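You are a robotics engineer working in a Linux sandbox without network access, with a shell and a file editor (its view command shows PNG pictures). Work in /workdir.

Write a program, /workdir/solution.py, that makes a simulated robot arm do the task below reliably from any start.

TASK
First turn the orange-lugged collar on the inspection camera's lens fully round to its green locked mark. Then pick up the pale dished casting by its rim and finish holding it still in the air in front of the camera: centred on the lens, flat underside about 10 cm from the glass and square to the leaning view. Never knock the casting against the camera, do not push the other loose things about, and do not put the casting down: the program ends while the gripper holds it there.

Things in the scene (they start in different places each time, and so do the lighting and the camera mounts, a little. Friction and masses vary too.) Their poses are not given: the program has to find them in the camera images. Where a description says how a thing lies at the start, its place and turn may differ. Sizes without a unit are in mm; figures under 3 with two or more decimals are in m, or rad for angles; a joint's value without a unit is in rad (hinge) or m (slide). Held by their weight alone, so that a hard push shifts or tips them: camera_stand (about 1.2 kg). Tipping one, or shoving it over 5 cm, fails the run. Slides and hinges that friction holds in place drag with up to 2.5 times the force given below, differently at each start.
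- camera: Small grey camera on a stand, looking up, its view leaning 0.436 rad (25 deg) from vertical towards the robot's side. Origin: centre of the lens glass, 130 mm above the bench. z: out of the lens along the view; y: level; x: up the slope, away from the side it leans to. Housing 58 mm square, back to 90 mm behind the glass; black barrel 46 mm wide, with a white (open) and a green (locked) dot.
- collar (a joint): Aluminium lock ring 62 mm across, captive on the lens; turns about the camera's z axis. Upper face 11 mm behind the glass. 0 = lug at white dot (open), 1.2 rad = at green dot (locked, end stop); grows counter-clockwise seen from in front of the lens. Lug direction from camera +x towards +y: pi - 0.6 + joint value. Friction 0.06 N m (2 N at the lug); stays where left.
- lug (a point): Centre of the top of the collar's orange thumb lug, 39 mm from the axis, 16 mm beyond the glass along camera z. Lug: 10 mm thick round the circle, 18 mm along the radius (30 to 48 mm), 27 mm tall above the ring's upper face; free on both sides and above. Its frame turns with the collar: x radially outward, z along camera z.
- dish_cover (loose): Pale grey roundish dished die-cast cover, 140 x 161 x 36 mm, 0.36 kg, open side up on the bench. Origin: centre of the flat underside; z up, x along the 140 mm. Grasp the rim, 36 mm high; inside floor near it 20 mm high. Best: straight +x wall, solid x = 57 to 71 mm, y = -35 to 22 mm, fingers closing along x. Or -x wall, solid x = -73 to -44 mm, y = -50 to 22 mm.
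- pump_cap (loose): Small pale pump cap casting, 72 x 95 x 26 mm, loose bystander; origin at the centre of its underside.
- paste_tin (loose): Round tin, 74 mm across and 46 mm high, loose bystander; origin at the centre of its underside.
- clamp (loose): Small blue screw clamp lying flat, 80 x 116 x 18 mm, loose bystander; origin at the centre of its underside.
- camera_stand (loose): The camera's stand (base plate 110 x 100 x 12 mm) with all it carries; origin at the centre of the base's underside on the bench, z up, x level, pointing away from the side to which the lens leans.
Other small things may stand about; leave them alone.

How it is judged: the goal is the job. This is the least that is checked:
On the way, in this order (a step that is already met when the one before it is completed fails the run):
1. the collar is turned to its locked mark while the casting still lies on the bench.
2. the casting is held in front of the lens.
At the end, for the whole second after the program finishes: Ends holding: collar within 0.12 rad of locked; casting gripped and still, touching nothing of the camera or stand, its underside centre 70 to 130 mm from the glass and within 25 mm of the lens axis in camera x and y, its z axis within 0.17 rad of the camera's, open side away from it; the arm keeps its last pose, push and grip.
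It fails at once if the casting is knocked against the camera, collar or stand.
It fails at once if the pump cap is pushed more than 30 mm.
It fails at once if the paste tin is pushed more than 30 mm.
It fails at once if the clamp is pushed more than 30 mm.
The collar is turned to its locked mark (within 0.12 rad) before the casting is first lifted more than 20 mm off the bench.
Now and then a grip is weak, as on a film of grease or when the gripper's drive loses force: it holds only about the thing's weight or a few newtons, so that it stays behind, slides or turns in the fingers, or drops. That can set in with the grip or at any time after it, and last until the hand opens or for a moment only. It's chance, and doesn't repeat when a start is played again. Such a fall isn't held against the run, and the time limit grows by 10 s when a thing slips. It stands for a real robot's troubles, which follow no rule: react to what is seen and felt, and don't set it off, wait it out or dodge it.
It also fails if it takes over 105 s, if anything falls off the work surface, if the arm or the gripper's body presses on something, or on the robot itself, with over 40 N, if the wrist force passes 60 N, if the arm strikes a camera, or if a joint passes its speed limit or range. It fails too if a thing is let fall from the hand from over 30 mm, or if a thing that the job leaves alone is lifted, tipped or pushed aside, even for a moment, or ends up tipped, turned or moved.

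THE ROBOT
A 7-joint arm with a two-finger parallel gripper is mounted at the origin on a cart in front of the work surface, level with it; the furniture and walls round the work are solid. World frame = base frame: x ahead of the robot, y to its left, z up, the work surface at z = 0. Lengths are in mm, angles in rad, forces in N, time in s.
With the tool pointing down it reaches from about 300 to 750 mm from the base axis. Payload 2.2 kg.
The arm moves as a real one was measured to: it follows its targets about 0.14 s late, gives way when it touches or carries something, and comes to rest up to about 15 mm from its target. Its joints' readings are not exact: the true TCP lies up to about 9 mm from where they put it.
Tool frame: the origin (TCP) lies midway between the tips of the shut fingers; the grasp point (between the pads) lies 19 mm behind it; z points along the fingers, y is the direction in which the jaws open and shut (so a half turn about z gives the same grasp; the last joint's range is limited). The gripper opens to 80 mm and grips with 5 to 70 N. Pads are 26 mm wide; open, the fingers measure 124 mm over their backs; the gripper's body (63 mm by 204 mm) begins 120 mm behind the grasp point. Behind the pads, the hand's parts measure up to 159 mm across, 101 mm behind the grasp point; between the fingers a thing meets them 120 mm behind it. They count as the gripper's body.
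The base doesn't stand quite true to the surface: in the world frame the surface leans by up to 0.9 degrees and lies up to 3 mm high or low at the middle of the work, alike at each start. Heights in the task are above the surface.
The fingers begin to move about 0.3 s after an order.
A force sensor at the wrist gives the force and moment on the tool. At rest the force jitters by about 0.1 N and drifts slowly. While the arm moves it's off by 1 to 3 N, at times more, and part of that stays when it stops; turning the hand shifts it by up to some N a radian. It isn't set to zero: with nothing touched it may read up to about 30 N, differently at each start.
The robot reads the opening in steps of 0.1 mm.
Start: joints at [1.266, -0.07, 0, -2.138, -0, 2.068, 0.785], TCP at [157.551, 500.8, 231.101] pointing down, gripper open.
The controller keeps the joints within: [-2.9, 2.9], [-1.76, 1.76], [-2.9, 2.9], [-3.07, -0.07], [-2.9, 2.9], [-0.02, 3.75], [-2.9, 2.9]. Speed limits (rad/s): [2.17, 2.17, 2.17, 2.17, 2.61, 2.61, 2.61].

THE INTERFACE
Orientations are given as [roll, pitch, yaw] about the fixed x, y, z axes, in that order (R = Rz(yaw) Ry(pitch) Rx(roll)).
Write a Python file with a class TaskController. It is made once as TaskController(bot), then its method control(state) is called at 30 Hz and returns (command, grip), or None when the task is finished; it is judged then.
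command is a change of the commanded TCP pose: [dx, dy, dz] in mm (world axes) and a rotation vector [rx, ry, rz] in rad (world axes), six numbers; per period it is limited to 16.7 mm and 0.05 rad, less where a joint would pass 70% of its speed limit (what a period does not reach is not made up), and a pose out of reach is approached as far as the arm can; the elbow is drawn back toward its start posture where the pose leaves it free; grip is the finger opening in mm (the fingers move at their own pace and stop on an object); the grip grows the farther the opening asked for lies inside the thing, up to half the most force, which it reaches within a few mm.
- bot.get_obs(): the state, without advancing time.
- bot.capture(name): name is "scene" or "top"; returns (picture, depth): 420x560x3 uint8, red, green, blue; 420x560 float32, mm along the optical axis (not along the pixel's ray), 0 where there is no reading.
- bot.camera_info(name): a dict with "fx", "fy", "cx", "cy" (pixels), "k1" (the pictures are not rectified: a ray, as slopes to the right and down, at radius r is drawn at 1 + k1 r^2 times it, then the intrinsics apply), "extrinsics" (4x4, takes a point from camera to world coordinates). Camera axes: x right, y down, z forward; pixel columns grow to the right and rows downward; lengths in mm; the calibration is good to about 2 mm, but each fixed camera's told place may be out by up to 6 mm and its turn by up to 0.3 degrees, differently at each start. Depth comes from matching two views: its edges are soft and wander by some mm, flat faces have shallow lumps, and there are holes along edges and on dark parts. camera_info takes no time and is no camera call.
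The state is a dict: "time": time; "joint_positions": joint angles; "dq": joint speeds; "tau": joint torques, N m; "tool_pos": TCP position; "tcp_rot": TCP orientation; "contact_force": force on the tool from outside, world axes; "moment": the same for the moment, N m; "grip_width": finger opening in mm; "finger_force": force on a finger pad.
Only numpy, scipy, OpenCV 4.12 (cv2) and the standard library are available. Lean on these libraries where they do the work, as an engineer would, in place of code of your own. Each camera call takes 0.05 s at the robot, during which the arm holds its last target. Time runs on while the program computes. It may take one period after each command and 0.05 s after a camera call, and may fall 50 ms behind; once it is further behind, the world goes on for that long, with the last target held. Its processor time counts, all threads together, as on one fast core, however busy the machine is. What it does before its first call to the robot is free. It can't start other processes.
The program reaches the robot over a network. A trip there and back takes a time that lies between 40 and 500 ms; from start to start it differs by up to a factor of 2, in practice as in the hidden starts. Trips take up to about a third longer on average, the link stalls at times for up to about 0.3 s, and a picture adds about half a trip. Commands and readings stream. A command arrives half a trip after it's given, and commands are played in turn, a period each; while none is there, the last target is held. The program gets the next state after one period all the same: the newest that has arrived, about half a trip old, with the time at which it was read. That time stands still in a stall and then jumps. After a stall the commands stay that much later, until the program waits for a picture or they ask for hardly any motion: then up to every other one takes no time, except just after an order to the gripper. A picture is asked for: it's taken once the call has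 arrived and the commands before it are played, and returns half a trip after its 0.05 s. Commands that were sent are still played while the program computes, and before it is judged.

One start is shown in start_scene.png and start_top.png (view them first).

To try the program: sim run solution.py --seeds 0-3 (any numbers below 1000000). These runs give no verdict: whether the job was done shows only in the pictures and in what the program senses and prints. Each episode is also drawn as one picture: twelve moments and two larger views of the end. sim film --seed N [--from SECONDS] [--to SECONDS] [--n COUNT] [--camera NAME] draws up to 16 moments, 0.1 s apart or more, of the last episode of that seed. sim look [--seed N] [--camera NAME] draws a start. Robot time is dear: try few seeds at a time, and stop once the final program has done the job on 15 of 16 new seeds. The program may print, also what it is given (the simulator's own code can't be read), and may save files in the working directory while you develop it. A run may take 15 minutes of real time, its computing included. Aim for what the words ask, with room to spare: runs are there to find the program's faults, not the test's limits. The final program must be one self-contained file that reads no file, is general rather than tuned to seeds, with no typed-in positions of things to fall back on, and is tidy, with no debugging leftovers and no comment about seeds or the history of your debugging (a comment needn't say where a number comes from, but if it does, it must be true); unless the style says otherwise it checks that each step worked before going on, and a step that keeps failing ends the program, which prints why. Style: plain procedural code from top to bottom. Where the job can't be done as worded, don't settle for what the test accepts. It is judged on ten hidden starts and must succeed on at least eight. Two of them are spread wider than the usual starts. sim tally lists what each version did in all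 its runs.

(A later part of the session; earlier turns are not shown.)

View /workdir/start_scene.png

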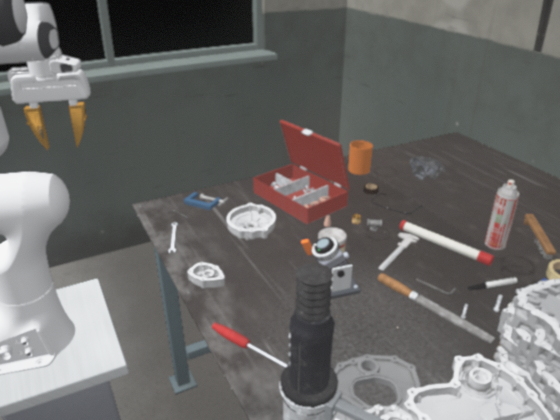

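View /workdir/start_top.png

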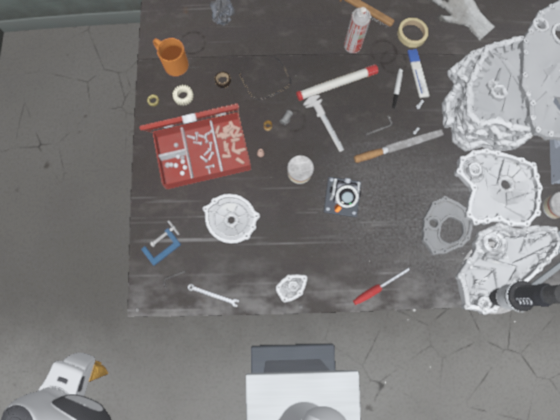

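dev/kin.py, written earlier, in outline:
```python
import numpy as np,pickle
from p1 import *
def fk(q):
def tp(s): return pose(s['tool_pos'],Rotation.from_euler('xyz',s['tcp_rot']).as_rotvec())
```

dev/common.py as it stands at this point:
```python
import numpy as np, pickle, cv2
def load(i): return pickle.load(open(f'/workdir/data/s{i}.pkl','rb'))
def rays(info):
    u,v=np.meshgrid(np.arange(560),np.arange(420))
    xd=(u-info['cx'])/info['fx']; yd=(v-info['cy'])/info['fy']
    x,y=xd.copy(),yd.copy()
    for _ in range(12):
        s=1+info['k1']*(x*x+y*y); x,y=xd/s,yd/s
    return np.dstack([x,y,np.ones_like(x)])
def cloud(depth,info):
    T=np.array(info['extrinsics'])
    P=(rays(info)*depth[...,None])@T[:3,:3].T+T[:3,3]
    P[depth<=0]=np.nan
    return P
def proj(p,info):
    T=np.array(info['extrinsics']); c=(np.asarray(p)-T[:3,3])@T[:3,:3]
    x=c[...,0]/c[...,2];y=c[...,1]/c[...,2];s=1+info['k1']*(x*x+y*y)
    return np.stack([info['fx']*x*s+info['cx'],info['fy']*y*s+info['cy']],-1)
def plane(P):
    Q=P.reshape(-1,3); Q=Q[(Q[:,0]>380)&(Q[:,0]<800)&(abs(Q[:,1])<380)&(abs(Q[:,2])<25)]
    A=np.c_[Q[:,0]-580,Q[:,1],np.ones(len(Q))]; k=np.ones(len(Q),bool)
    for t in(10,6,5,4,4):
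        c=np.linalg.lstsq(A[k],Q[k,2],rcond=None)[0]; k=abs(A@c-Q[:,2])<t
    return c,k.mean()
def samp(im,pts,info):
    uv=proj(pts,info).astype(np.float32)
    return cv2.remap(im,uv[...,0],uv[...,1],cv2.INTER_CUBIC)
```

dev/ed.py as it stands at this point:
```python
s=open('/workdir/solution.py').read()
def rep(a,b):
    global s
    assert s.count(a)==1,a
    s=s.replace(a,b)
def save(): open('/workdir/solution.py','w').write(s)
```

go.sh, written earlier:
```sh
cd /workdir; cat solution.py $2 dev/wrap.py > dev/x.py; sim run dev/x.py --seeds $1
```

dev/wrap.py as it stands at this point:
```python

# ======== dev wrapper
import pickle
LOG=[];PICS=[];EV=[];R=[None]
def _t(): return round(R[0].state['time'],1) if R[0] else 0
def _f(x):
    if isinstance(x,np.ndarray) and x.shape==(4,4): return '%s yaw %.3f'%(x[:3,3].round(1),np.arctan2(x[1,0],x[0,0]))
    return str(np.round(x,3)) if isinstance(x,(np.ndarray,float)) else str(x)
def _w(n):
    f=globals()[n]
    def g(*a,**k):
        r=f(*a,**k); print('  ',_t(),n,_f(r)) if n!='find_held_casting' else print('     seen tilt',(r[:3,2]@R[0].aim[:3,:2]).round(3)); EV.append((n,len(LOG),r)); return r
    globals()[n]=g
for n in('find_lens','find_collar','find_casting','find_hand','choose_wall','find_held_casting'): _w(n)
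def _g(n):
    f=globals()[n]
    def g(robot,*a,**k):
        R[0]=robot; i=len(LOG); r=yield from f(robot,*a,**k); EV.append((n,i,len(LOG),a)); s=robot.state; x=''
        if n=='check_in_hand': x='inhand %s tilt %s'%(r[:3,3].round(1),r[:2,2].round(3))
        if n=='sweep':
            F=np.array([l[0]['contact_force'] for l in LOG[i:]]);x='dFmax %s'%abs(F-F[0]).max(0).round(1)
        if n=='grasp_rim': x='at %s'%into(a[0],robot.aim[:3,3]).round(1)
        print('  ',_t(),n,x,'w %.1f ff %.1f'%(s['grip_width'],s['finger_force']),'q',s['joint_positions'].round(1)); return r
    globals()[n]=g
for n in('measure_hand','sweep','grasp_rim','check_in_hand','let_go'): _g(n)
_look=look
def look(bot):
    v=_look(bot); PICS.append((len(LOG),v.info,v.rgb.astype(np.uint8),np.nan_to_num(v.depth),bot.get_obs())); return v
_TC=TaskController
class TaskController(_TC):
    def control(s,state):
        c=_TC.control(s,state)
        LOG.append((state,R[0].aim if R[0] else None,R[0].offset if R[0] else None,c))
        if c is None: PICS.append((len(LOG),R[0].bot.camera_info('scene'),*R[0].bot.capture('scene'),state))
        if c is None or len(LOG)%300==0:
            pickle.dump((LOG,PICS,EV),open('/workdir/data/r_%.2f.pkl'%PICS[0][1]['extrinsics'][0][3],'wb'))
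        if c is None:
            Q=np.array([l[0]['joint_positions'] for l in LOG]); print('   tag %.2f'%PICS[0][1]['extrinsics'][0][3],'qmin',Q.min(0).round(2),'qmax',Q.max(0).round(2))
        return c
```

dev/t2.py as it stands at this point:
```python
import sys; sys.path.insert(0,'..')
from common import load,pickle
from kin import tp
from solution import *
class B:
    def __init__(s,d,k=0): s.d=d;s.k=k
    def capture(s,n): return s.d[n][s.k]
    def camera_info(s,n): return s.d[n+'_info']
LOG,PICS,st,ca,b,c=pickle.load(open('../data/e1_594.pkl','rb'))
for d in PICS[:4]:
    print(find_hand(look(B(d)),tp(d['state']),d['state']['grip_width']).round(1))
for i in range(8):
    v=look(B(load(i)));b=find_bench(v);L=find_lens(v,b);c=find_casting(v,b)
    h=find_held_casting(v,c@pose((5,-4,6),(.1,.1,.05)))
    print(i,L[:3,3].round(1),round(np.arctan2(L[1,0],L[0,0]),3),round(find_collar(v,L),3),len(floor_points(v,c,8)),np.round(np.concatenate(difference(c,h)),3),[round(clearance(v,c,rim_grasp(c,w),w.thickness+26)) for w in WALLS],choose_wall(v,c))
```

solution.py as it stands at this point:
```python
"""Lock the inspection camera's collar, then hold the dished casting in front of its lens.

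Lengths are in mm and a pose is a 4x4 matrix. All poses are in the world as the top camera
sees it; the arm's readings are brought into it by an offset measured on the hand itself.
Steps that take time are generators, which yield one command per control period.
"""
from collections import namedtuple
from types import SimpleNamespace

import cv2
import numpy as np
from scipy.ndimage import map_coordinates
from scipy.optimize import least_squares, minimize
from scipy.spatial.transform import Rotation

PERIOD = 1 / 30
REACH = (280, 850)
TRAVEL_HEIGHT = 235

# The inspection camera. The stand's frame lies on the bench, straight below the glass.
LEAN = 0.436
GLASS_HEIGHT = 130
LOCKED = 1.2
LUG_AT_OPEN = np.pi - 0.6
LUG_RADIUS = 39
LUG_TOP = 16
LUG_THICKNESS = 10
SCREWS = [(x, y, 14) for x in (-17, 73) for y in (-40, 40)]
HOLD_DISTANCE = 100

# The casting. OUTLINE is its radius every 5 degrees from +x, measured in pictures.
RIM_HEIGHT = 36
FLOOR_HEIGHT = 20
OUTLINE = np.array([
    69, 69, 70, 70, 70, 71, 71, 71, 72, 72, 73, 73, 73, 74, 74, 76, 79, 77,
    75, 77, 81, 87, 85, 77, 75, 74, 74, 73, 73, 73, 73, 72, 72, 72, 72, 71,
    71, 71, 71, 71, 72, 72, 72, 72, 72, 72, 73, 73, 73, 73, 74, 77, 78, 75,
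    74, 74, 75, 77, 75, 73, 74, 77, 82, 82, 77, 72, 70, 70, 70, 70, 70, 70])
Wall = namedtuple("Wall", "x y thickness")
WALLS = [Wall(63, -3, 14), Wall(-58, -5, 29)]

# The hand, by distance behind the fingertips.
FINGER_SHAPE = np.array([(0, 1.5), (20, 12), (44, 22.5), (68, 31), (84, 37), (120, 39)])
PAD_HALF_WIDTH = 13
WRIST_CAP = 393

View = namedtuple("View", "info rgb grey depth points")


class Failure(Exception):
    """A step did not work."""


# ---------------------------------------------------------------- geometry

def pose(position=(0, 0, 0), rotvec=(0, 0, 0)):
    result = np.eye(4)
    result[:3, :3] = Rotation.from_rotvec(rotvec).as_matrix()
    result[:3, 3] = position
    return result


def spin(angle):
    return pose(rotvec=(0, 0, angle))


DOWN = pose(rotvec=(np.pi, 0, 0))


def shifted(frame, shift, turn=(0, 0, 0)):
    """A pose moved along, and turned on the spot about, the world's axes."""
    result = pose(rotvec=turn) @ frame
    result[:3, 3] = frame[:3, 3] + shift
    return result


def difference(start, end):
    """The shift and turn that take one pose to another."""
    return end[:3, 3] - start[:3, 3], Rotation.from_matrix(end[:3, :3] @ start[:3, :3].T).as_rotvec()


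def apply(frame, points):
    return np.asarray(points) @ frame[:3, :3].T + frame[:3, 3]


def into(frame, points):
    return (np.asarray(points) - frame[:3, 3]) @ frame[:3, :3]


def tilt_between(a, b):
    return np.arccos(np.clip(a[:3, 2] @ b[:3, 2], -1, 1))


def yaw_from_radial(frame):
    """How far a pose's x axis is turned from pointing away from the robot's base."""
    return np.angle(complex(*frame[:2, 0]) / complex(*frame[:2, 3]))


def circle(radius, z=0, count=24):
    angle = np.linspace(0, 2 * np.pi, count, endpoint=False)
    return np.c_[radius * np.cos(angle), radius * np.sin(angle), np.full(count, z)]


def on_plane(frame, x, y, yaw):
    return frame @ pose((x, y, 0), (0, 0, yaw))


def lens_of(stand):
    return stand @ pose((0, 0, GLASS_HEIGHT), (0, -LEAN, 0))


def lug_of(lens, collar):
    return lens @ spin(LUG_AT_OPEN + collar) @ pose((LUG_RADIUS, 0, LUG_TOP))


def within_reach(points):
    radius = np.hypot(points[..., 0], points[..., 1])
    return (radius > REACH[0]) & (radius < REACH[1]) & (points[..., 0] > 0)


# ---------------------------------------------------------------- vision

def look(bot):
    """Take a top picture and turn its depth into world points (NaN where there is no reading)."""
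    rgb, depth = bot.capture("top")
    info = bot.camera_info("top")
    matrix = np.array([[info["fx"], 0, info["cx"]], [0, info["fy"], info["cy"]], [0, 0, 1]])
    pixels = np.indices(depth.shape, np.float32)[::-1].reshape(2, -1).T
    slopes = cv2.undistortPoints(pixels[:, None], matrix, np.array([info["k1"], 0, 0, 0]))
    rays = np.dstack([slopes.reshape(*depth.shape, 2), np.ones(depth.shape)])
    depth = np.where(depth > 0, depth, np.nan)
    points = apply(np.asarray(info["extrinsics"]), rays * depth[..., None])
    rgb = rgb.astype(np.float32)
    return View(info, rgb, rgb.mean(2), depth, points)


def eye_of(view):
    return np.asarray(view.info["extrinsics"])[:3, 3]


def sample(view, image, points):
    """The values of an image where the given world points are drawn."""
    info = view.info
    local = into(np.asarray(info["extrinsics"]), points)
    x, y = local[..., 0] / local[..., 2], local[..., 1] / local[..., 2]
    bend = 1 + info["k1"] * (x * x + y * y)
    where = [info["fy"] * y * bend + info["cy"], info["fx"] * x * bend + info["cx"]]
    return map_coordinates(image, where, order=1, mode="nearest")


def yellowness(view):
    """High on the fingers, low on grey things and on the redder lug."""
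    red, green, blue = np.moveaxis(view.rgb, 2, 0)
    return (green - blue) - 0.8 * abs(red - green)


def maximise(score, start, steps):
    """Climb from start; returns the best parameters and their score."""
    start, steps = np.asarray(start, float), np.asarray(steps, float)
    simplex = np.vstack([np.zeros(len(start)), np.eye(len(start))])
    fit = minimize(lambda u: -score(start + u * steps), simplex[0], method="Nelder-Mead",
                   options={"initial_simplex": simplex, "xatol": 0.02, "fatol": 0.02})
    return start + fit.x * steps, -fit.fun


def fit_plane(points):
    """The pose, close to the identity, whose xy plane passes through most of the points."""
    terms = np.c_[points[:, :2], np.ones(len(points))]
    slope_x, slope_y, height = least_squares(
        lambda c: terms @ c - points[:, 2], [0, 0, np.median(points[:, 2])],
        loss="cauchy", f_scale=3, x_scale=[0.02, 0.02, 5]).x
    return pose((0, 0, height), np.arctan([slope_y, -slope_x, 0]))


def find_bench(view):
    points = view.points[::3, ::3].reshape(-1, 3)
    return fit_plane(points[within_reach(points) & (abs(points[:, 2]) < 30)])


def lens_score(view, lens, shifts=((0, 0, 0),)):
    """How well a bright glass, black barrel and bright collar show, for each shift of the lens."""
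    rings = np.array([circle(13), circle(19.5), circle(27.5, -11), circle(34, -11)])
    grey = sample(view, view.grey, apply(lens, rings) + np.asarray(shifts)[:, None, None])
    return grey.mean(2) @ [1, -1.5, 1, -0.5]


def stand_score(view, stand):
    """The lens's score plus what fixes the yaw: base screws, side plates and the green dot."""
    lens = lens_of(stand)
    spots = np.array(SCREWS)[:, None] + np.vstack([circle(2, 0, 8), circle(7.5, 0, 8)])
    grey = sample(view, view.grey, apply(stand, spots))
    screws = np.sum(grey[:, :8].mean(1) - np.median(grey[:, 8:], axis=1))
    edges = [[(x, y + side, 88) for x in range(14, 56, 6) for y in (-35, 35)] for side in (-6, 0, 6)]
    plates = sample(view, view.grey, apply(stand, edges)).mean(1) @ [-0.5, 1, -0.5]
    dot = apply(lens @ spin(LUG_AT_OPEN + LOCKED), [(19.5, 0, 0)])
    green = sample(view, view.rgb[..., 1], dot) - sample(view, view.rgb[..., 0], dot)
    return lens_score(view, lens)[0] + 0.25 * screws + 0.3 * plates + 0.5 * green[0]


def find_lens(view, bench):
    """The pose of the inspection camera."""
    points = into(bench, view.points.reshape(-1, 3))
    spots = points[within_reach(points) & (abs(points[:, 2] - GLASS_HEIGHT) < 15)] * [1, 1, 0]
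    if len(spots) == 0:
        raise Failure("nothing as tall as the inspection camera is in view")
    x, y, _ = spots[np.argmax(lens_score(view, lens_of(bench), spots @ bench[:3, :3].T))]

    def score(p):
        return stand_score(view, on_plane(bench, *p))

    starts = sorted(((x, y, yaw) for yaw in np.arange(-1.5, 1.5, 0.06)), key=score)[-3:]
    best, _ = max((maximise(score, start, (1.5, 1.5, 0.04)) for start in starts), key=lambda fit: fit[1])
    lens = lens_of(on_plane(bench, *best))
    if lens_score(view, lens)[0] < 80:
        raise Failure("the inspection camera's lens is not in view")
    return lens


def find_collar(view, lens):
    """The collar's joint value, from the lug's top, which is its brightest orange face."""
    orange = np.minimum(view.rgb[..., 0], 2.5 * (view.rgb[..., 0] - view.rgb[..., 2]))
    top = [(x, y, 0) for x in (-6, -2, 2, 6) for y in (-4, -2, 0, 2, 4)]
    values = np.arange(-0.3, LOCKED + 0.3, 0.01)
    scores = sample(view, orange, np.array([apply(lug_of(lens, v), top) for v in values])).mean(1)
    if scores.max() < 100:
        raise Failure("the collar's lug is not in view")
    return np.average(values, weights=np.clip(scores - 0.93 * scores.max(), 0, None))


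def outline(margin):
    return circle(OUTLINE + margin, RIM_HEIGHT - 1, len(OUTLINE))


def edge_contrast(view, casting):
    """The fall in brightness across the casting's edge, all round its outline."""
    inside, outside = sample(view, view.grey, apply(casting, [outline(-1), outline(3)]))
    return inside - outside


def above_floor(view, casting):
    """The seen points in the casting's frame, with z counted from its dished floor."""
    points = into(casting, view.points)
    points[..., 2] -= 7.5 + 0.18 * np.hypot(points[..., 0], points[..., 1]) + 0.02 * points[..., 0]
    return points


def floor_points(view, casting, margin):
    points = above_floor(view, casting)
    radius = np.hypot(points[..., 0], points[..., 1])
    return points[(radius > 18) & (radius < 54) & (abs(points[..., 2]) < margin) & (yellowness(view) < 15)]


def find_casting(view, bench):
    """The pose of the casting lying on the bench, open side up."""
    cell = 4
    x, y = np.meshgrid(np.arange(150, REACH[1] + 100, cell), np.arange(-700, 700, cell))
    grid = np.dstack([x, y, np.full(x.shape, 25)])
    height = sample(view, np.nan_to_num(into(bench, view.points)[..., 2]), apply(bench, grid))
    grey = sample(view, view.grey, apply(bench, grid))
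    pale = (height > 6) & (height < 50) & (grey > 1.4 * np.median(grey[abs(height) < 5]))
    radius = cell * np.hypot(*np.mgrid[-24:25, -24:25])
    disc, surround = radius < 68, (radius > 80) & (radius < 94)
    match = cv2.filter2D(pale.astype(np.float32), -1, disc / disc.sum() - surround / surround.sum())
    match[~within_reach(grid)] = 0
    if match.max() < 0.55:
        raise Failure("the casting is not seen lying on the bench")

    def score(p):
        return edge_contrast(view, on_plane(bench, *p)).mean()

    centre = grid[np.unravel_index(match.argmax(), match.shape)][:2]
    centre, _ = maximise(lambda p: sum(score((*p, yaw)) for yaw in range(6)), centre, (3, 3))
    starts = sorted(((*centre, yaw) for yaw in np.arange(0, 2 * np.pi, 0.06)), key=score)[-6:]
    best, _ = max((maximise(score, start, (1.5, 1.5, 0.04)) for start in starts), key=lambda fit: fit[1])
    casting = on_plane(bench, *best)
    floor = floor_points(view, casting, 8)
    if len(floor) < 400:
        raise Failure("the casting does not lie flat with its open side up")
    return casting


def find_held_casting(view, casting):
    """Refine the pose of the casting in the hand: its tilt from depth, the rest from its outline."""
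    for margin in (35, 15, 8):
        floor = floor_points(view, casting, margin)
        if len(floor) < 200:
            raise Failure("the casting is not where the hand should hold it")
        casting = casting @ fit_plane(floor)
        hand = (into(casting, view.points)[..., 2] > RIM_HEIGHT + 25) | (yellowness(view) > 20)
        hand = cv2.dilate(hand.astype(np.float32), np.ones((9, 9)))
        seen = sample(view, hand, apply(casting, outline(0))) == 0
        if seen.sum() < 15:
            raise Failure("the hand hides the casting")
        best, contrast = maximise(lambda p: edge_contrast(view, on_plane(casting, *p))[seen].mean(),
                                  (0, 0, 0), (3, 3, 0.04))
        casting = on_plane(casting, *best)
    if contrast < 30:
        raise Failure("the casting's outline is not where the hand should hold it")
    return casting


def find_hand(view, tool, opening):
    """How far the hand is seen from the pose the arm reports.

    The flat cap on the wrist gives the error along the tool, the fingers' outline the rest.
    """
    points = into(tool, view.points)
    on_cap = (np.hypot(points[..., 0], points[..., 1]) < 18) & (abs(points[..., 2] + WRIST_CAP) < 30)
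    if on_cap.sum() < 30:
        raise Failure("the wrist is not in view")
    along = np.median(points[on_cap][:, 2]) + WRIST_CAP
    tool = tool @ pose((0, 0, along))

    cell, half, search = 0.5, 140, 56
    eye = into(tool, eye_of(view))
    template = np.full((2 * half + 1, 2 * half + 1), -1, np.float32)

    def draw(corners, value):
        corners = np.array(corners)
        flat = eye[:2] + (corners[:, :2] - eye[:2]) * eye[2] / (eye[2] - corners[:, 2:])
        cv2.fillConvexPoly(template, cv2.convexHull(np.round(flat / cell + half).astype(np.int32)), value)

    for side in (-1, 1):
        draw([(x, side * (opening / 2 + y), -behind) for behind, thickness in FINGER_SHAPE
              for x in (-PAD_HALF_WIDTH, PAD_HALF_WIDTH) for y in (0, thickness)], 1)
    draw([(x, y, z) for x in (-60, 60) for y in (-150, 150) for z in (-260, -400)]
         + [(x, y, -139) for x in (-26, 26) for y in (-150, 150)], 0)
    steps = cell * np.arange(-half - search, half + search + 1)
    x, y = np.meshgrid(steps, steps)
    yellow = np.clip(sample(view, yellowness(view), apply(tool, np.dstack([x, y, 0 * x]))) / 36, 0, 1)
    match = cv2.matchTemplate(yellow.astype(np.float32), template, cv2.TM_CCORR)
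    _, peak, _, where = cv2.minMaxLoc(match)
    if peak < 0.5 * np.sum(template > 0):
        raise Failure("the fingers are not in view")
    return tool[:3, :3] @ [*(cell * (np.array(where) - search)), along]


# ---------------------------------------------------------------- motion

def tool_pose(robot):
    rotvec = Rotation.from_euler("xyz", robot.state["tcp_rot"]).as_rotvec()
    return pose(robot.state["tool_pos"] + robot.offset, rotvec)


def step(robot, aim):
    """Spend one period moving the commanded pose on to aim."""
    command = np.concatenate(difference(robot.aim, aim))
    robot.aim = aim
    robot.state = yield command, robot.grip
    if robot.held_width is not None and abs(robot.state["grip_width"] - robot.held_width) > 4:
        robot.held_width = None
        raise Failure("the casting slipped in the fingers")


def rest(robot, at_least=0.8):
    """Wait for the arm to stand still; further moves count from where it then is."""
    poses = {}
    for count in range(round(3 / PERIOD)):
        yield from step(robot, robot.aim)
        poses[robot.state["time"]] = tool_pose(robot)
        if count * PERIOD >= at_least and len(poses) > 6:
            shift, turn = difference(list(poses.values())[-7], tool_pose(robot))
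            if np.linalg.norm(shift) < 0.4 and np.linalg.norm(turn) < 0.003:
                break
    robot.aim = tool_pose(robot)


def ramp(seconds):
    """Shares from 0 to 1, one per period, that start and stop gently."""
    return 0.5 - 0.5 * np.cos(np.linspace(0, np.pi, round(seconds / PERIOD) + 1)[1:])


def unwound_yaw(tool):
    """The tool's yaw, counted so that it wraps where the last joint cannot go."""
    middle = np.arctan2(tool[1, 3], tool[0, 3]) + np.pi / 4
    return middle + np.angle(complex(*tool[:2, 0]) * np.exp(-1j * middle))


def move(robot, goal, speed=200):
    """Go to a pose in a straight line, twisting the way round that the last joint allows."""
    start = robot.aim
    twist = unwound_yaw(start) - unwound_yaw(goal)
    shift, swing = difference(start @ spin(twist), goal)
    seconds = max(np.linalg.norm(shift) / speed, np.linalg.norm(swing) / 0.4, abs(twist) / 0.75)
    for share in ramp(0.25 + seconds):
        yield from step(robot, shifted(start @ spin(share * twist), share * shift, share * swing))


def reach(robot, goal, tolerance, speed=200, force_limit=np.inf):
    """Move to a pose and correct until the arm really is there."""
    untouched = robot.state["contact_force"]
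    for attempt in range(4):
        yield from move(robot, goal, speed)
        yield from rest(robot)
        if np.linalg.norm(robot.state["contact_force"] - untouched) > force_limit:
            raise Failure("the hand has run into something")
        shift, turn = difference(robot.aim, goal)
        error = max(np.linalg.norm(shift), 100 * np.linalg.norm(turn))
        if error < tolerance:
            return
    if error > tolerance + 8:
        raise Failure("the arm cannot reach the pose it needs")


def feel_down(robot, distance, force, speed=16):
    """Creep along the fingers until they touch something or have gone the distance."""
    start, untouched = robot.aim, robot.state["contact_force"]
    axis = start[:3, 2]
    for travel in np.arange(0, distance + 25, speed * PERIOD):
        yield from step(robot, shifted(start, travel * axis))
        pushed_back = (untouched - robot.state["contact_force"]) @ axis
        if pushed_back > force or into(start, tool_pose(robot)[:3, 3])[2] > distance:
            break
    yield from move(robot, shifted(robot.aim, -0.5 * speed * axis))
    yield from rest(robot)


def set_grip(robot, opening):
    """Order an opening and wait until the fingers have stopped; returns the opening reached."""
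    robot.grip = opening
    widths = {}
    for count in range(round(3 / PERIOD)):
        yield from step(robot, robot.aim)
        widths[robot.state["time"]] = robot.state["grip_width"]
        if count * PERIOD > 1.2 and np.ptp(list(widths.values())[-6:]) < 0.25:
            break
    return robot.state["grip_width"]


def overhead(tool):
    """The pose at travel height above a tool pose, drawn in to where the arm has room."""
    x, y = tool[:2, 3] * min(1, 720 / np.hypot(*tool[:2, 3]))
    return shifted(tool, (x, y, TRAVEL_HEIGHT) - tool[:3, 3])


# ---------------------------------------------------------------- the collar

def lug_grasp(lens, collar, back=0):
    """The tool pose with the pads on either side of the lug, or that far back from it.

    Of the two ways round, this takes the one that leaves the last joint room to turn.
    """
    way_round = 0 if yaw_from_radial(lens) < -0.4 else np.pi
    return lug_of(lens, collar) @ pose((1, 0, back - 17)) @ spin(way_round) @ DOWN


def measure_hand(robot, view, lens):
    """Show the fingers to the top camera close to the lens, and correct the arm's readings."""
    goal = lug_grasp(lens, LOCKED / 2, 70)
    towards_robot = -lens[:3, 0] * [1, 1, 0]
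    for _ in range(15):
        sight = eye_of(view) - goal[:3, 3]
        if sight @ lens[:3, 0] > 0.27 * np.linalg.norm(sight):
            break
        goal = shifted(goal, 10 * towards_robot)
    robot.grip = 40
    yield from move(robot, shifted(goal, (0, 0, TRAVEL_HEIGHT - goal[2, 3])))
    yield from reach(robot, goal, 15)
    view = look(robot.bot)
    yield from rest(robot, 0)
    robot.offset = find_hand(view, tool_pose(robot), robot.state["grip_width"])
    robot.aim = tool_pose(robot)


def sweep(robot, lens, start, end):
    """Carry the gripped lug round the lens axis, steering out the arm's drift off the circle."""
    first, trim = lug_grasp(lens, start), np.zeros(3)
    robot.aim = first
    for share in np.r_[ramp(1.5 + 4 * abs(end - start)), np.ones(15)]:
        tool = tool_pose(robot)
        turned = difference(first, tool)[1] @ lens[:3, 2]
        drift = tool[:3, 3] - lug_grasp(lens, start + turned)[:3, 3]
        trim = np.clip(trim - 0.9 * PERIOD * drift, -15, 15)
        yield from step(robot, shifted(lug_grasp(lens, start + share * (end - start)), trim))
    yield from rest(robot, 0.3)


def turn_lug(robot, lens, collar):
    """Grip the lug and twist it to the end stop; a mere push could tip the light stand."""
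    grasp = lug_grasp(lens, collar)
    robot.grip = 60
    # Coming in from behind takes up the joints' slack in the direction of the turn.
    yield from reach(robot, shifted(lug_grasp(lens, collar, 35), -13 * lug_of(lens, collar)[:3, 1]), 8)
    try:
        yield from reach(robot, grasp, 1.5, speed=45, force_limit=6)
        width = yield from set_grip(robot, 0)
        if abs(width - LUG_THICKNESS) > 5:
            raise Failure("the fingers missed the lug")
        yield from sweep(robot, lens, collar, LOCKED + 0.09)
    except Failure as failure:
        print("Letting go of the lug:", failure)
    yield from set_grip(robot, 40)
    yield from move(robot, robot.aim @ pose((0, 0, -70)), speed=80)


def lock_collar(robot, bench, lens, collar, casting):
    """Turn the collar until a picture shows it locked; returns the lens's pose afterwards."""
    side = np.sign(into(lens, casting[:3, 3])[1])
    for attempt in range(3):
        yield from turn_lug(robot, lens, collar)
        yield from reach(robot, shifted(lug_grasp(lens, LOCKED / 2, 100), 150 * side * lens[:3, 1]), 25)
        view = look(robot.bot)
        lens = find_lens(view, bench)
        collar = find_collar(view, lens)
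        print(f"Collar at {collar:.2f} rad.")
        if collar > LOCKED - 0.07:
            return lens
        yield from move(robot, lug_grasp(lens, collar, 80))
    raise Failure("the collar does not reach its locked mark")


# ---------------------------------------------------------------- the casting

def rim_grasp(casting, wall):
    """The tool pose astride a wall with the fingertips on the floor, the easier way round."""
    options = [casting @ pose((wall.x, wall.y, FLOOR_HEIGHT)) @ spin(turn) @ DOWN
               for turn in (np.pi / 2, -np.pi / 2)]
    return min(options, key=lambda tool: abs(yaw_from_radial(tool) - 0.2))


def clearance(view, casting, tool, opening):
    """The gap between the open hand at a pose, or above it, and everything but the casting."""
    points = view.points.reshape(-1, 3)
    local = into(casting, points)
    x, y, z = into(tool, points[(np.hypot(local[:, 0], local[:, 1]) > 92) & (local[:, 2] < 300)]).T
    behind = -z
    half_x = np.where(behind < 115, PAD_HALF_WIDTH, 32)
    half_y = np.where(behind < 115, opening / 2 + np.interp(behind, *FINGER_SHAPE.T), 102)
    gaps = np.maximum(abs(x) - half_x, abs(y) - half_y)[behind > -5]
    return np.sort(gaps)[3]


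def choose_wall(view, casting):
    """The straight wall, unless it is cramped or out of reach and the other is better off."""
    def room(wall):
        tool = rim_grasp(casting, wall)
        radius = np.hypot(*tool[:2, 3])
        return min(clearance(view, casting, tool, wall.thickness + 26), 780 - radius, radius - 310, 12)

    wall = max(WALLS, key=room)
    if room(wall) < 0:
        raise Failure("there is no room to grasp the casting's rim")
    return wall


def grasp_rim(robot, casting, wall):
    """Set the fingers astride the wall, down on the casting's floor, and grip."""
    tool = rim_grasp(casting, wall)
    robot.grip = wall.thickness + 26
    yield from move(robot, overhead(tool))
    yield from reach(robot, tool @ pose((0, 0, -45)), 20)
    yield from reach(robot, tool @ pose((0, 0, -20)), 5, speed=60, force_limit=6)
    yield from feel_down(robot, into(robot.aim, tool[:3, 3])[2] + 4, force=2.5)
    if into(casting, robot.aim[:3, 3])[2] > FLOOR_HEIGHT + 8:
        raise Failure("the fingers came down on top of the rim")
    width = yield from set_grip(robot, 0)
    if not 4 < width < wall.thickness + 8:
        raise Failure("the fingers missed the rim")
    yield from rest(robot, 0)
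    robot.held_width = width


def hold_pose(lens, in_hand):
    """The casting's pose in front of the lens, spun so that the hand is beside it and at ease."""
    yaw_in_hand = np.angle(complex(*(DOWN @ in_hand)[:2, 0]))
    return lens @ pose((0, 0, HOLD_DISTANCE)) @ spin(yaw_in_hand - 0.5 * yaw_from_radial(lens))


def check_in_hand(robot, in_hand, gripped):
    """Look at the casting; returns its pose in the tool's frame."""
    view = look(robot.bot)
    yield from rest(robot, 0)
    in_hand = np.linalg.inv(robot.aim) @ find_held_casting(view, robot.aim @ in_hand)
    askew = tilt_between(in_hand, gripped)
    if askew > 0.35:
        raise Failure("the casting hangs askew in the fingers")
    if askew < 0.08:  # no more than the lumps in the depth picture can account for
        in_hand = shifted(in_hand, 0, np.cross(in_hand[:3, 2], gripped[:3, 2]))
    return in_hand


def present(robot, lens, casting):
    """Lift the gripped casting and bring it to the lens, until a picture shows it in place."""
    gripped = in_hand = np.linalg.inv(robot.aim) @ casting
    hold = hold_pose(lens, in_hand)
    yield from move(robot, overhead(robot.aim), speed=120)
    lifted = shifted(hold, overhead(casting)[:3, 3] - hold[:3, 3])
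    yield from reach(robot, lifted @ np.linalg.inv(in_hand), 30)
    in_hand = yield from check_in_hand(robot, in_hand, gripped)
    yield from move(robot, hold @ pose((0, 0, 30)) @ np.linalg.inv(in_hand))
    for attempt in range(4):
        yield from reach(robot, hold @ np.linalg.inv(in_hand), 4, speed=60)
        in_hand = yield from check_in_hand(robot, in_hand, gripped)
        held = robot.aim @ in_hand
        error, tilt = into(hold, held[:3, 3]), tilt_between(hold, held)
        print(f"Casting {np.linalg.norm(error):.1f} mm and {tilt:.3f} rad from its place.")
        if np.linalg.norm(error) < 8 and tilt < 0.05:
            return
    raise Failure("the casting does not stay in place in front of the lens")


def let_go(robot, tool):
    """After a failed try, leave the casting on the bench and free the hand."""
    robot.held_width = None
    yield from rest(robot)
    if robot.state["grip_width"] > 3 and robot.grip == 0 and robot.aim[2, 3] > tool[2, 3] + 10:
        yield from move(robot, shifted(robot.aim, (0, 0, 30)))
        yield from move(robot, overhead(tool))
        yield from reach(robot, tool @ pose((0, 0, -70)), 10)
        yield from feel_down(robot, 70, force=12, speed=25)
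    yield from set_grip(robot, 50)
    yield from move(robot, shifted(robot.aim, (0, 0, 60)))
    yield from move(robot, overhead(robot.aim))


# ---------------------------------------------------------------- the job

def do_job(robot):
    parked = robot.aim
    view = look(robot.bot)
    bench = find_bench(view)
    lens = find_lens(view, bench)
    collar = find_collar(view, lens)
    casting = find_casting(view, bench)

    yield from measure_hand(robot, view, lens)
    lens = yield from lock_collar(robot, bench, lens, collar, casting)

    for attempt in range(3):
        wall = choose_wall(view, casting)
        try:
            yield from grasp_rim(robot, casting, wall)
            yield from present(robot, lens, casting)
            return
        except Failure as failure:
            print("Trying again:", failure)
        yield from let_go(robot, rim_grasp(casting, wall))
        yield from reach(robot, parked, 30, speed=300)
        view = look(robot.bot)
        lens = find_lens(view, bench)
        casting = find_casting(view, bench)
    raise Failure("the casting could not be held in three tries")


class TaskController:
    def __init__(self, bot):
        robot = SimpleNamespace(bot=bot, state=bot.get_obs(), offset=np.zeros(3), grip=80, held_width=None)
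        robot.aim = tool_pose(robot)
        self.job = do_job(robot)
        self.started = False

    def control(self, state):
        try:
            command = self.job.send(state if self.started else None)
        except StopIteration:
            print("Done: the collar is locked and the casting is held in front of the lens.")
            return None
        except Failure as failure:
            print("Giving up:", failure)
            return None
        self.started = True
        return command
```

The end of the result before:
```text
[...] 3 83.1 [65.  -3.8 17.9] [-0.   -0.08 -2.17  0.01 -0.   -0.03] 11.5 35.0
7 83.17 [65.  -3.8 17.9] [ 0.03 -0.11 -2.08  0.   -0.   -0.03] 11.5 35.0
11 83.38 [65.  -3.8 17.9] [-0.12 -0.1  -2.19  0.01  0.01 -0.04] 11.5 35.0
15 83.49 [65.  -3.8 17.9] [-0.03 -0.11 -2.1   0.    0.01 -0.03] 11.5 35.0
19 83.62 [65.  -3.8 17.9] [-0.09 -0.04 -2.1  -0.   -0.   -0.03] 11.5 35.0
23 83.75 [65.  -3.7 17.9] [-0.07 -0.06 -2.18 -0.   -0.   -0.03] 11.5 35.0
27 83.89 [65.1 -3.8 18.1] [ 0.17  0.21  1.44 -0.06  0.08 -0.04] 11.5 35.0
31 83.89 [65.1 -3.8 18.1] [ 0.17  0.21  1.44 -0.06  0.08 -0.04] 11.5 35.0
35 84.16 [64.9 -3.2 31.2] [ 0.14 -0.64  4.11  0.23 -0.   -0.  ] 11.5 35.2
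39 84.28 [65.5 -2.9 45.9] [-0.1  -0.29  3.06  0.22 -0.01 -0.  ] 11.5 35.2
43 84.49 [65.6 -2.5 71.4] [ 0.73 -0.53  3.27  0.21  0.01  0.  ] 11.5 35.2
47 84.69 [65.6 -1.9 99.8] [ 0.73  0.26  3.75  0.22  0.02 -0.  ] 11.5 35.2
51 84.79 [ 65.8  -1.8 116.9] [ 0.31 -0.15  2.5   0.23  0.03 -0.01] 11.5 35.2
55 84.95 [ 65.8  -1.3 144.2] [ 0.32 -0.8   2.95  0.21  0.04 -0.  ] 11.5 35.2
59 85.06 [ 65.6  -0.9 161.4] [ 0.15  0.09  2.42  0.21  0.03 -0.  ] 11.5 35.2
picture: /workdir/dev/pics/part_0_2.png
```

```bash
cd /workdir/dev; rm -rf pics; cat > a4.py <<'E'
import sys,pickle,glob; sys.path.insert(0,'..')
from solution import *
from kin import tp
import solution; sys.modules["program"]=solution
np.set_printoptions(suppress=True,linewidth=200)
class B:
    def __init__(s,p): s.p=p
    def capture(s,n): return s.p[2],s.p[3]
    def camera_info(s,n): return s.p[1]
ims=[]
for tag in sys.argv[1:]:
    LOG,PICS,EV=pickle.load(open(f'../data/r_{tag}.pkl','rb'))
    _,i,j,(L,a,b)=[e for e in EV if e[0]=='sweep'][0]; first=lug_grasp(L,a); D=[]
    for k in range(i,j):
        s,aim,off,c=LOG[k]; T=shifted(tp(s),off); t=a+difference(first,T)[1]@L[:3,2]; D.append((T[:3,3]-lug_grasp(L,t)[:3,3])@lug_of(L,t)[:3,:3])
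    D=np.array(D)
    L=[e[2] for e in EV if e[0]=='find_lens'][-1]
    hs=[e[2] for e in EV if e[0]=='find_held_casting']
    if not hs: continue
    H=hs[-1]; v=look(B(PICS[-1])); s,aim,off,c=LOG[-1]; T=shifted(tp(s),off)
    # independent: rim/outline in the side picture
    def sc(p):
        C=shifted(H,p[:3],p[3]*H[:3,0]+p[4]*H[:3,1]); P=above_floor(v,C)[100:330,100:450].reshape(-1,3); P=P[np.hypot(P[:,0],P[:,1])<55]; return P
    P=floor_points(v,H,25); F=fit_plane(P) if len(P)>60 else np.eye(4); P2=floor_points(v,H@F,8); F=F@fit_plane(P2) if len(P2)>60 else F
    print(tag,'drift',D.min(0).round(1),D.max(0).round(1),'end %.2f'%t,'| pos',into(L,H[:3,3]).round(1),'tilt top',(H[:3,2]@L[:3,:2]).round(3),'side',((H@F)[:3,2]@L[:3,:2]).round(3),len(P2),'arm',(-T[:3,2]@L[:3,:2]).round(3))
    from common import proj
    row=[]
    for pic in(PICS[-2],PICS[-1]):
        im=cv2.resize(pic[2][...,::-1],None,fx=4,fy=4,interpolation=cv2.INTER_CUBIC); G=L@pose((0,0,100))@spin(np.angle(complex(*(np.linalg.inv(L)@H)[:2,0])))
        for p in apply(G,outline(0)): cv2.circle(im,tuple((proj(p,pic[1])*4+1.5).astype(int)),2,(0,0,255),-1)
        row.append(cv2.getRectSubPix(im,(380,400),tuple(proj(G[:3,3],pic[1])*4)))
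    ims.append(np.vstack(row))
while len(ims)%5: ims.append(ims[0]*0)
cv2.imwrite('../pics/a.png',np.vstack([np.hstack(ims[k:k+5]) for k in range(0,len(ims),5)]))
E
python3 a4.py 368.33 368.06 354.59 369.80 369.92
```

View /workdir/pics/a.png

```text
368.33 drift [-0.5 -1.9 -2.4] [ 2.  -0.5 -2. ] end 1.28 | pos [-0.4 -4.1 99.3] tilt top [ 0.023 -0.002] side [0.025 0.06 ] 373 arm [-0.008  0.001]
368.06 drift [-0.1 -0.1 -1.1] [1.  1.3 0.6] end 1.27 | pos [ 4.5 -2.  96.2] tilt top [-0.026 -0.011] side [ 0.034 -0.016] 1468 arm [0.001 0.015]
354.59 drift [-2.1 -3.3 -1.8] [-0.6 -0.4 -0.8] end 1.27 | pos [ -2.4  -2.  101.6] tilt top [ 0.016 -0.055] side [-0.037  0.075] 363 arm [-0.008 -0.001]
369.80 drift [-0.5  0.2 -0.9] [0.7 2.1 1. ] end 1.27 | pos [ 4.4  1.6 99.2] tilt top [-0.033 -0.04 ] side [-0.035  0.02 ] 1420 arm [-0.007 -0.003]
369.92 drift [-8.2 -5.  -2.8] [-0.  -0.1  0.6] end 1.27 | pos [ -0.5   1.1 100.7] tilt top [ 0.002 -0.007] side [0.03 0.1 ] 188 arm [-0.016 -0.02 ]
```

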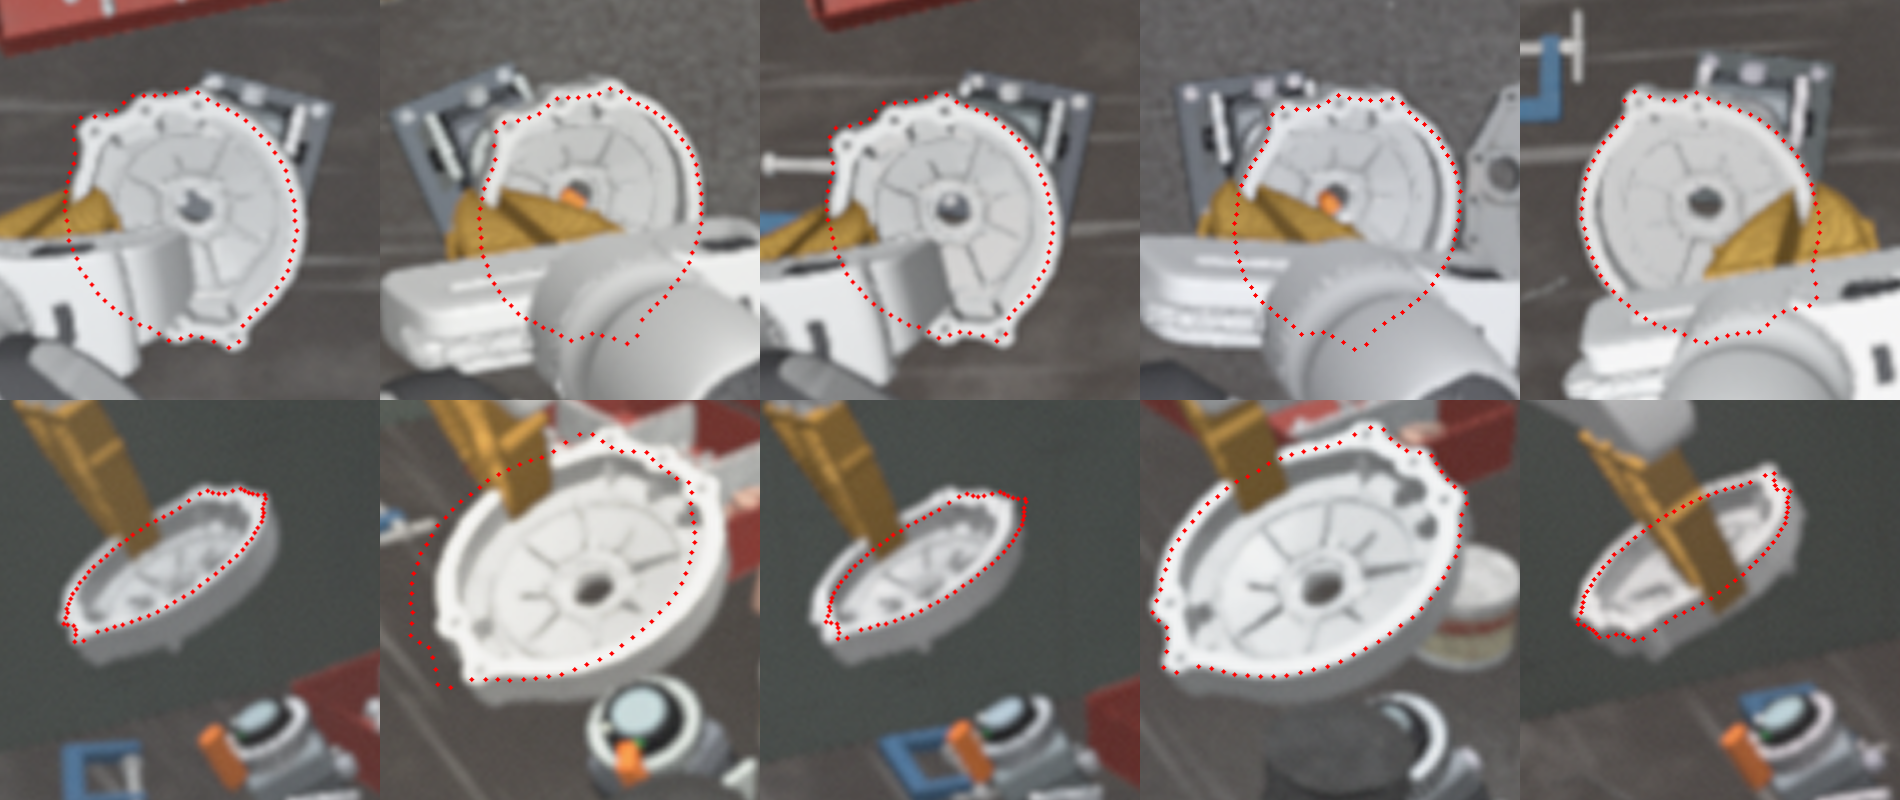

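```bash
cd /workdir/dev; python3 - <<'E'
from ed import *
import ed
def between(a,b,new):
    i=ed.s.index(a); j=ed.s.index(b,i); ed.s=ed.s[:i]+new+ed.s[j:]
between('def above_floor','def find_casting','''def floor_points(view, casting, margin):
    """The seen points near the casting's floor, in its frame, with z counted from that floor."""
    points = into(casting, view.points[yellowness(view) < 0.17 * view.grey])
    radius = np.hypot(points[:, 0], points[:, 1])
    points[:, 2] -= 7.5 + 0.18 * radius + 0.02 * points[:, 0]
    return points[(radius > 18) & (radius < 54) & (abs(points[:, 2]) < margin)]


def refine_casting(view, casting):
    """Correct a rough pose of the casting: height and tilt from depth, the rest from its outline."""
    fingers = yellowness(view) > 0.2 * view.grey
    for margin in (35, 15, 8):
        floor = floor_points(view, casting, margin)
        if len(floor) < 120:
            raise Failure("the casting's floor is not seen where it should be")
        casting = casting @ fit_plane(floor)
        in_front = fingers | (into(casting, view.points)[..., 2] > RIM_HEIGHT + 25)
        in_front = cv2.dilate(in_front.astype(np.float32), np.ones((9, 9)))
        seen = sample(view, in_front, apply(casting, outline(0))) == 0
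        if seen.sum() < 10:
            raise Failure("the casting's outline is hidden")
        best, contrast = maximise(lambda p: edge_contrast(view, on_plane(casting, *p))[seen].mean(),
                                  (0, 0, 0), (3, 3, 0.04))
        casting = on_plane(casting, *best)
    if contrast < 20:
        raise Failure("the casting's outline is not seen where it should be")
    return casting


''')
between('    floor = floor_points(view, casting, 8)','def find_hand','''    refined = refine_casting(view, casting)
    tilt = tilt_between(refined, bench)
    if tilt > 0.5 or into(bench, refined[:3, 3])[2] - 55 * np.sin(tilt) > 14:
        raise Failure("the casting does not lie on the bench with its open side up")
    return refined if tilt > 0.1 else casting


''')
rep('(height < 50)','(height < 75)')
rep('''    yellow = np.clip(sample(view, yellowness(view), apply(tool, np.dstack([x, y, 0 * x]))) / 36, 0, 1)
''','''    yellow = sample(view, yellowness(view), apply(tool, np.dstack([x, y, 0 * x])))
    yellow = np.clip(yellow / max(0.85 * np.percentile(yellow, 98), 15), 0, 1)
''')
rep('peak < 0.5 *','peak < 0.4 *')
rep('robot.held_width) > 4','robot.held_width) > 3')
rep('''    yield from move(robot, shifted(robot.aim, -0.5 * speed * axis))
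    yield from rest(robot)
''','''    yield from move(robot, shifted(robot.aim, -0.5 * speed * axis))
''')
rep('''    """Creep along the fingers until they touch something or have gone the distance."""''','''    """Creep along the fingers until they touch or have gone the distance, then ease off the overrun."""''')
rep('abs(twist) / 0.75','abs(twist) / 0.85')
rep('robot.offset = find_hand','robot.offset = robot.offset + find_hand')
rep('LOCKED + 0.09)','LOCKED + 0.1)')
rep('reach(robot, grasp, 1.5,','reach(robot, grasp, 1.8,')
rep('''def lock_collar(robot, bench, lens, collar, casting):
    """Turn the collar until a picture shows it locked; returns the lens's pose afterwards."""
    side = np.sign(into(lens, casting[:3, 3])[1])
''','''def lock_collar(robot, bench, lens, collar, casting):
    """Turn the collar until a picture shows it locked; returns the lens's pose afterwards."""
    side = np.copysign(1, into(lens, casting[:3, 3])[1])
''')
rep("if collar > LOCKED - 0.07:","if collar > LOCKED - COLLAR_SLACK:")
rep("LOCKED = 1.2\n","LOCKED = 1.2\nCOLLAR_SLACK = 0.07\n")
rep('wall.thickness + 26), 780','wall.opening), 780')
rep('''"x y thickness")
WALLS = [Wall(63, -3, 14), Wall(-58, -5, 29)]''','''"x y thickness opening")
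WALLS = [Wall(63, -3, 14, 40), Wall(-58, -5, 29, 55)]''')
between('def grasp_rim','def hold_pose','''def grasp_rim(robot, casting, wall):
    """Set the fingers astride the wall, down on the casting's floor, and grip."""
    tool = rim_grasp(casting, wall)
    robot.grip = wall.opening
    yield from move(robot, overhead(tool), speed=270)
    yield from reach(robot, tool @ pose((0, 0, -45)), 20)
    yield from reach(robot, tool @ pose((0, 0, -20)), 5, speed=60, force_limit=6)
    yield from feel_down(robot, into(robot.aim, tool[:3, 3])[2] + 4, force=2.5)
    for attempt in range(3):
        if attempt:
            print("The grip feels weak; gripping again.")
            yield from set_grip(robot, wall.opening)
        width = yield from set_grip(robot, 0)
        yield from rest(robot, 0)
        if into(casting, robot.aim[:3, 3])[2] > FLOOR_HEIGHT + 8:
            raise Failure("the fingers came down on top of the rim")
        if not 4 < width < wall.thickness + 8:
            raise Failure("the fingers missed the rim")
        if robot.state["finger_force"] > 25:
            robot.held_width = width
            return
    raise Failure("the grip stays weak")


''')
rep('find_held_casting(view, robot.aim','refine_casting(view, robot.aim')
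between('    if askew < 0.08:','def present','''    # Lumps in the depth picture feign small tilts, so only larger ones are believed.
    doubt = np.interp(askew, (0.06, 0.12), (1, 0))
    return shifted(in_hand, 0, doubt * np.cross(in_hand[:3, 2], gripped[:3, 2]))


''')
rep('''def overhead(tool):
    """The pose at travel height above a tool pose, drawn in to where the arm has room."""
    x, y = tool[:2, 3] * min(1, 720 / np.hypot(*tool[:2, 3]))
    return shifted(tool, (x, y, TRAVEL_HEIGHT) - tool[:3, 3])''','''def overhead(frame, radius=720):
    """The pose at travel height above another, drawn in to within a radius of the base."""
    x, y = frame[:2, 3] * min(1, radius / np.hypot(*frame[:2, 3]))
    return shifted(frame, (x, y, TRAVEL_HEIGHT) - frame[:3, 3])''')
rep('overhead(casting)[:3, 3]','overhead(casting, 660)[:3, 3]')
rep("shifted(goal, (0, 0, TRAVEL_HEIGHT - goal[2, 3])))","overhead(goal), speed=270)")
between('def let_go','class TaskController','''def let_go(robot, tool):
    """After a failed try, free the hand; a casting still in it is first set back where it lay."""
    robot.held_width = None
    yield from rest(robot)
    if robot.grip == 0 and robot.state["grip_width"] > 3:
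        if robot.aim[2, 3] > tool[2, 3] + 10:
            yield from move(robot, overhead(robot.aim))
            yield from move(robot, overhead(tool))
            yield from reach(robot, tool @ pose((0, 0, -70)), 20)
            yield from feel_down(robot, into(robot.aim, tool[:3, 3])[2], force=10, speed=25)
        yield from set_grip(robot, 55)
    yield from move(robot, overhead(robot.aim))


# ---------------------------------------------------------------- the job

def do_job(robot):
    parked = robot.aim
    for attempt in range(5):
        if attempt:
            yield from reach(robot, parked, 40, speed=300)
        view = look(robot.bot)
        bench = find_bench(view)
        lens = find_lens(view, bench)
        collar = find_collar(view, lens)
        casting = find_casting(view, bench)
        wall = choose_wall(view, casting)

        if collar < LOCKED - COLLAR_SLACK:
            yield from measure_hand(robot, view, lens)
            lens = yield from lock_collar(robot, bench, lens, collar, casting)

        try:
            yield from grasp_rim(robot, casting, wall)
            yield from present(robot, lens, casting)
            return
        except Failure as failure:
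            print("This try failed:", failure)
        yield from let_go(robot, rim_grasp(casting, wall))
    raise Failure("the casting could not be held in five tries")


''')
save()
s=open('wrap.py').read().replace('find_held_casting','refine_casting').replace("print('     seen tilt',(r[:3,2]@R[0].aim[:3,:2]).round(3))","R[0] and print('     seen tilt',(r[:3,2]@R[0].aim[:3,:2]).round(3))")
open('wrap.py','w').write(s)
for f in('t2.py','a4.py'):
    s=open(f).read().replace('find_held_casting','refine_casting').replace('w.thickness+26','w.opening');open(f,'w').write(s)
E
python3 t2.py; echo 'WALLS.reverse()' > rev.py; bash go.sh 6-7 dev/rev.py
```

```text
[ 2.7  2.2 -3.4]
[ 1.8  2.  -2.9]
[ 1.   3.4 -3.1]
[ 0.6  3.5 -3.4]
0 [595.1 215.6 133.1] -0.348 0.061 880 [-0.313 -0.59  -0.48  -0.015  0.013 -0.008] [103, 58] Wall(x=63, y=-3, thickness=14, opening=40)
1 [ 554.9 -120.9  125.1] 0.308 0.142 950 [ 0.397  0.699 -0.152  0.023 -0.012 -0.001] [57, 76] Wall(x=63, y=-3, thickness=14, opening=40)
2 [573.6 257.  128.4] -0.291 0.232 872 [-0.477 -1.262  1.379 -0.05   0.007  0.008] [69, 106] Wall(x=63, y=-3, thickness=14, opening=40)
3 [ 560.5 -220.8  131.9] 0.06 0.447 919 [ 0.434  0.178 -0.999  0.002 -0.01  -0.001] [44, 116] Wall(x=63, y=-3, thickness=14, opening=40)
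4 [509.6 198.6 122.8] -0.306 0.433 929 [-0.139  1.114 -0.753  0.037  0.008  0.003] [59, 92] Wall(x=63, y=-3, thickness=14, opening=40)
5 [ 580.4 -229.2  122.9] -0.14 0.118 858 [-0.718 -0.132  0.892 -0.005  0.018  0.005] [93, 24] Wall(x=63, y=-3, thickness=14, opening=40)
6 [524.6 262.5 126.7] -0.098 0.073 889 [-0.304 -0.664 -0.949 -0.016  0.014 -0.003] [102, 89] Wall(x=63, y=-3, thickness=14, opening=40)
7 [598.8 -33.8 128.2] -0.184 0.077 977 [ 0.38  -0.339  0.571 -0.01  -0.013 -0.001] [98, 91] Wall(x=63, y=-3, thickness=14, opening=40)
seed 6: ran (58.11 s, 0.56 s of it while the program computed)
  peaks (forces smoothed over 0.04 s; joint_speed as a share of its limit): {'wrist_N': 6.44, 'joint_speed': 0.51}
  printed:
       0 find_lens [524.6 262.5 126.7] yaw -0.098
       0 find_collar 0.073
       0 find_casting [ 589.2 -154.6   -1.3] yaw -2.220
       0 choose_wall Wall(x=-58, y=-5, thickness=29, opening=55)
       7.1 find_hand [-4.951  2.292 -7.956]
       7.1 measure_hand  w 40.0 ff 0.0 q [ 0.7 -0.2 -0.1 -2.5 -0.6  2.6 -1.2]
       23.8 sweep dFmax [3.3 3.  4.3] w 7.6 ff 35.1 q [ 0.5 -0.  -0.  -2.5 -0.7  2.8 -1.8]
       28.8 find_lens [525.2 259.  126.7] yaw 0.005
       28.8 find_collar 1.177
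    Collar at 1.18 rad.
       42.9 grasp_rim at [-57.2  -3.1  14.2] w 26.5 ff 34.8 q [-0.2  0.5 -0.  -1.9 -0.   2.4  1.3]
         seen tilt [-0.032  0.029]
       48.6 check_in_hand inhand [ 7.3 56.4 18.7] tilt [ 0.006 -0.002] w 26.4 ff 34.9 q [-0.2 -0.2 -0.  -2.4  0.2  2.6  0.3]
         seen tilt [-0.004  0.034]
       55.9 check_in_hand inhand [ 0.6 58.2 16.2] tilt [ 0.006 -0.002] w 26.3 ff 34.9 q [ 0.4 -0.2  0.3 -2.4 -0.4  2.5  1.5]
    Casting 6.7 mm and 0.010 rad from its place.
    Done: the collar is locked and the casting is held in front of the lens.
       tag 351.45 qmin [-0.19 -0.57 -0.29 -2.81 -0.73  1.95 -1.98] qmax [ 1.27  0.53  0.6  -1.71  0.16  2.81  1.48]
seed 7: ran (55.93 s, 0.53 s of it while the program computed)
  peaks (forces smoothed over 0.04 s; joint_speed as a share of its limit): {'wrist_N': 7.74, 'joint_speed': 0.59}
  printed:
       0 find_lens [598.8 -33.8 128.2] yaw -0.184
       0 find_collar 0.077
       0 find_casting [514.3 229.3  -2.5] yaw -0.849
       0 choose_wall Wall(x=-58, y=-5, thickness=29, opening=55)
       7.2 find_hand [-2.489  2.436 -8.147]
       7.2 measure_hand  w 40.0 ff 0.0 q [ 0.1 -0.2 -0.1 -2.6 -0.3  2.8  1.2]
       23.8 sweep dFmax [7.  3.4 3.5] w 7.5 ff 35.2 q [-0.1  0.  -0.  -2.6 -0.2  3.   0.3]
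       29.4 find_lens [602.1 -32.4 128.1] yaw -0.062
       29.4 find_collar 1.171
    Collar at 1.17 rad.
       40.1 grasp_rim at [-54.5  -2.8  14.3] w 26.4 ff 34.9 q [ 0.5  0.3  0.  -2.2 -0.   2.6  0.6]
         seen tilt [0.044 0.065]
       45.9 check_in_hand inhand [ 0.6 57.1 15.3] tilt [0.008 0.017] w 26.4 ff 34.9 q [ 0.5 -0.1  0.1 -2.3 -0.4  2.4  1.7]
         seen tilt [0.04  0.048]
       53.5 check_in_hand inhand [ 3.8 56.3 14.8] tilt [0.007 0.017] w 26.4 ff 34.9 q [ 0.1 -0.3 -0.  -2.5 -0.2  2.7  1. ]
    Casting 3.9 mm and 0.003 rad from its place.
    Done: the collar is locked and the casting is held in front of the lens.
       tag 368.75 qmin [-0.12 -0.51 -0.34 -2.64 -0.41  2.04  0.28] qmax [ 1.27  0.32  0.4  -2.05  0.    3.01  1.84]
seed 6 drawn, picture: /workdir/pics/film_19_6.png
seed 7 drawn, picture: /workdir/pics/film_19_7.png
2 run
```

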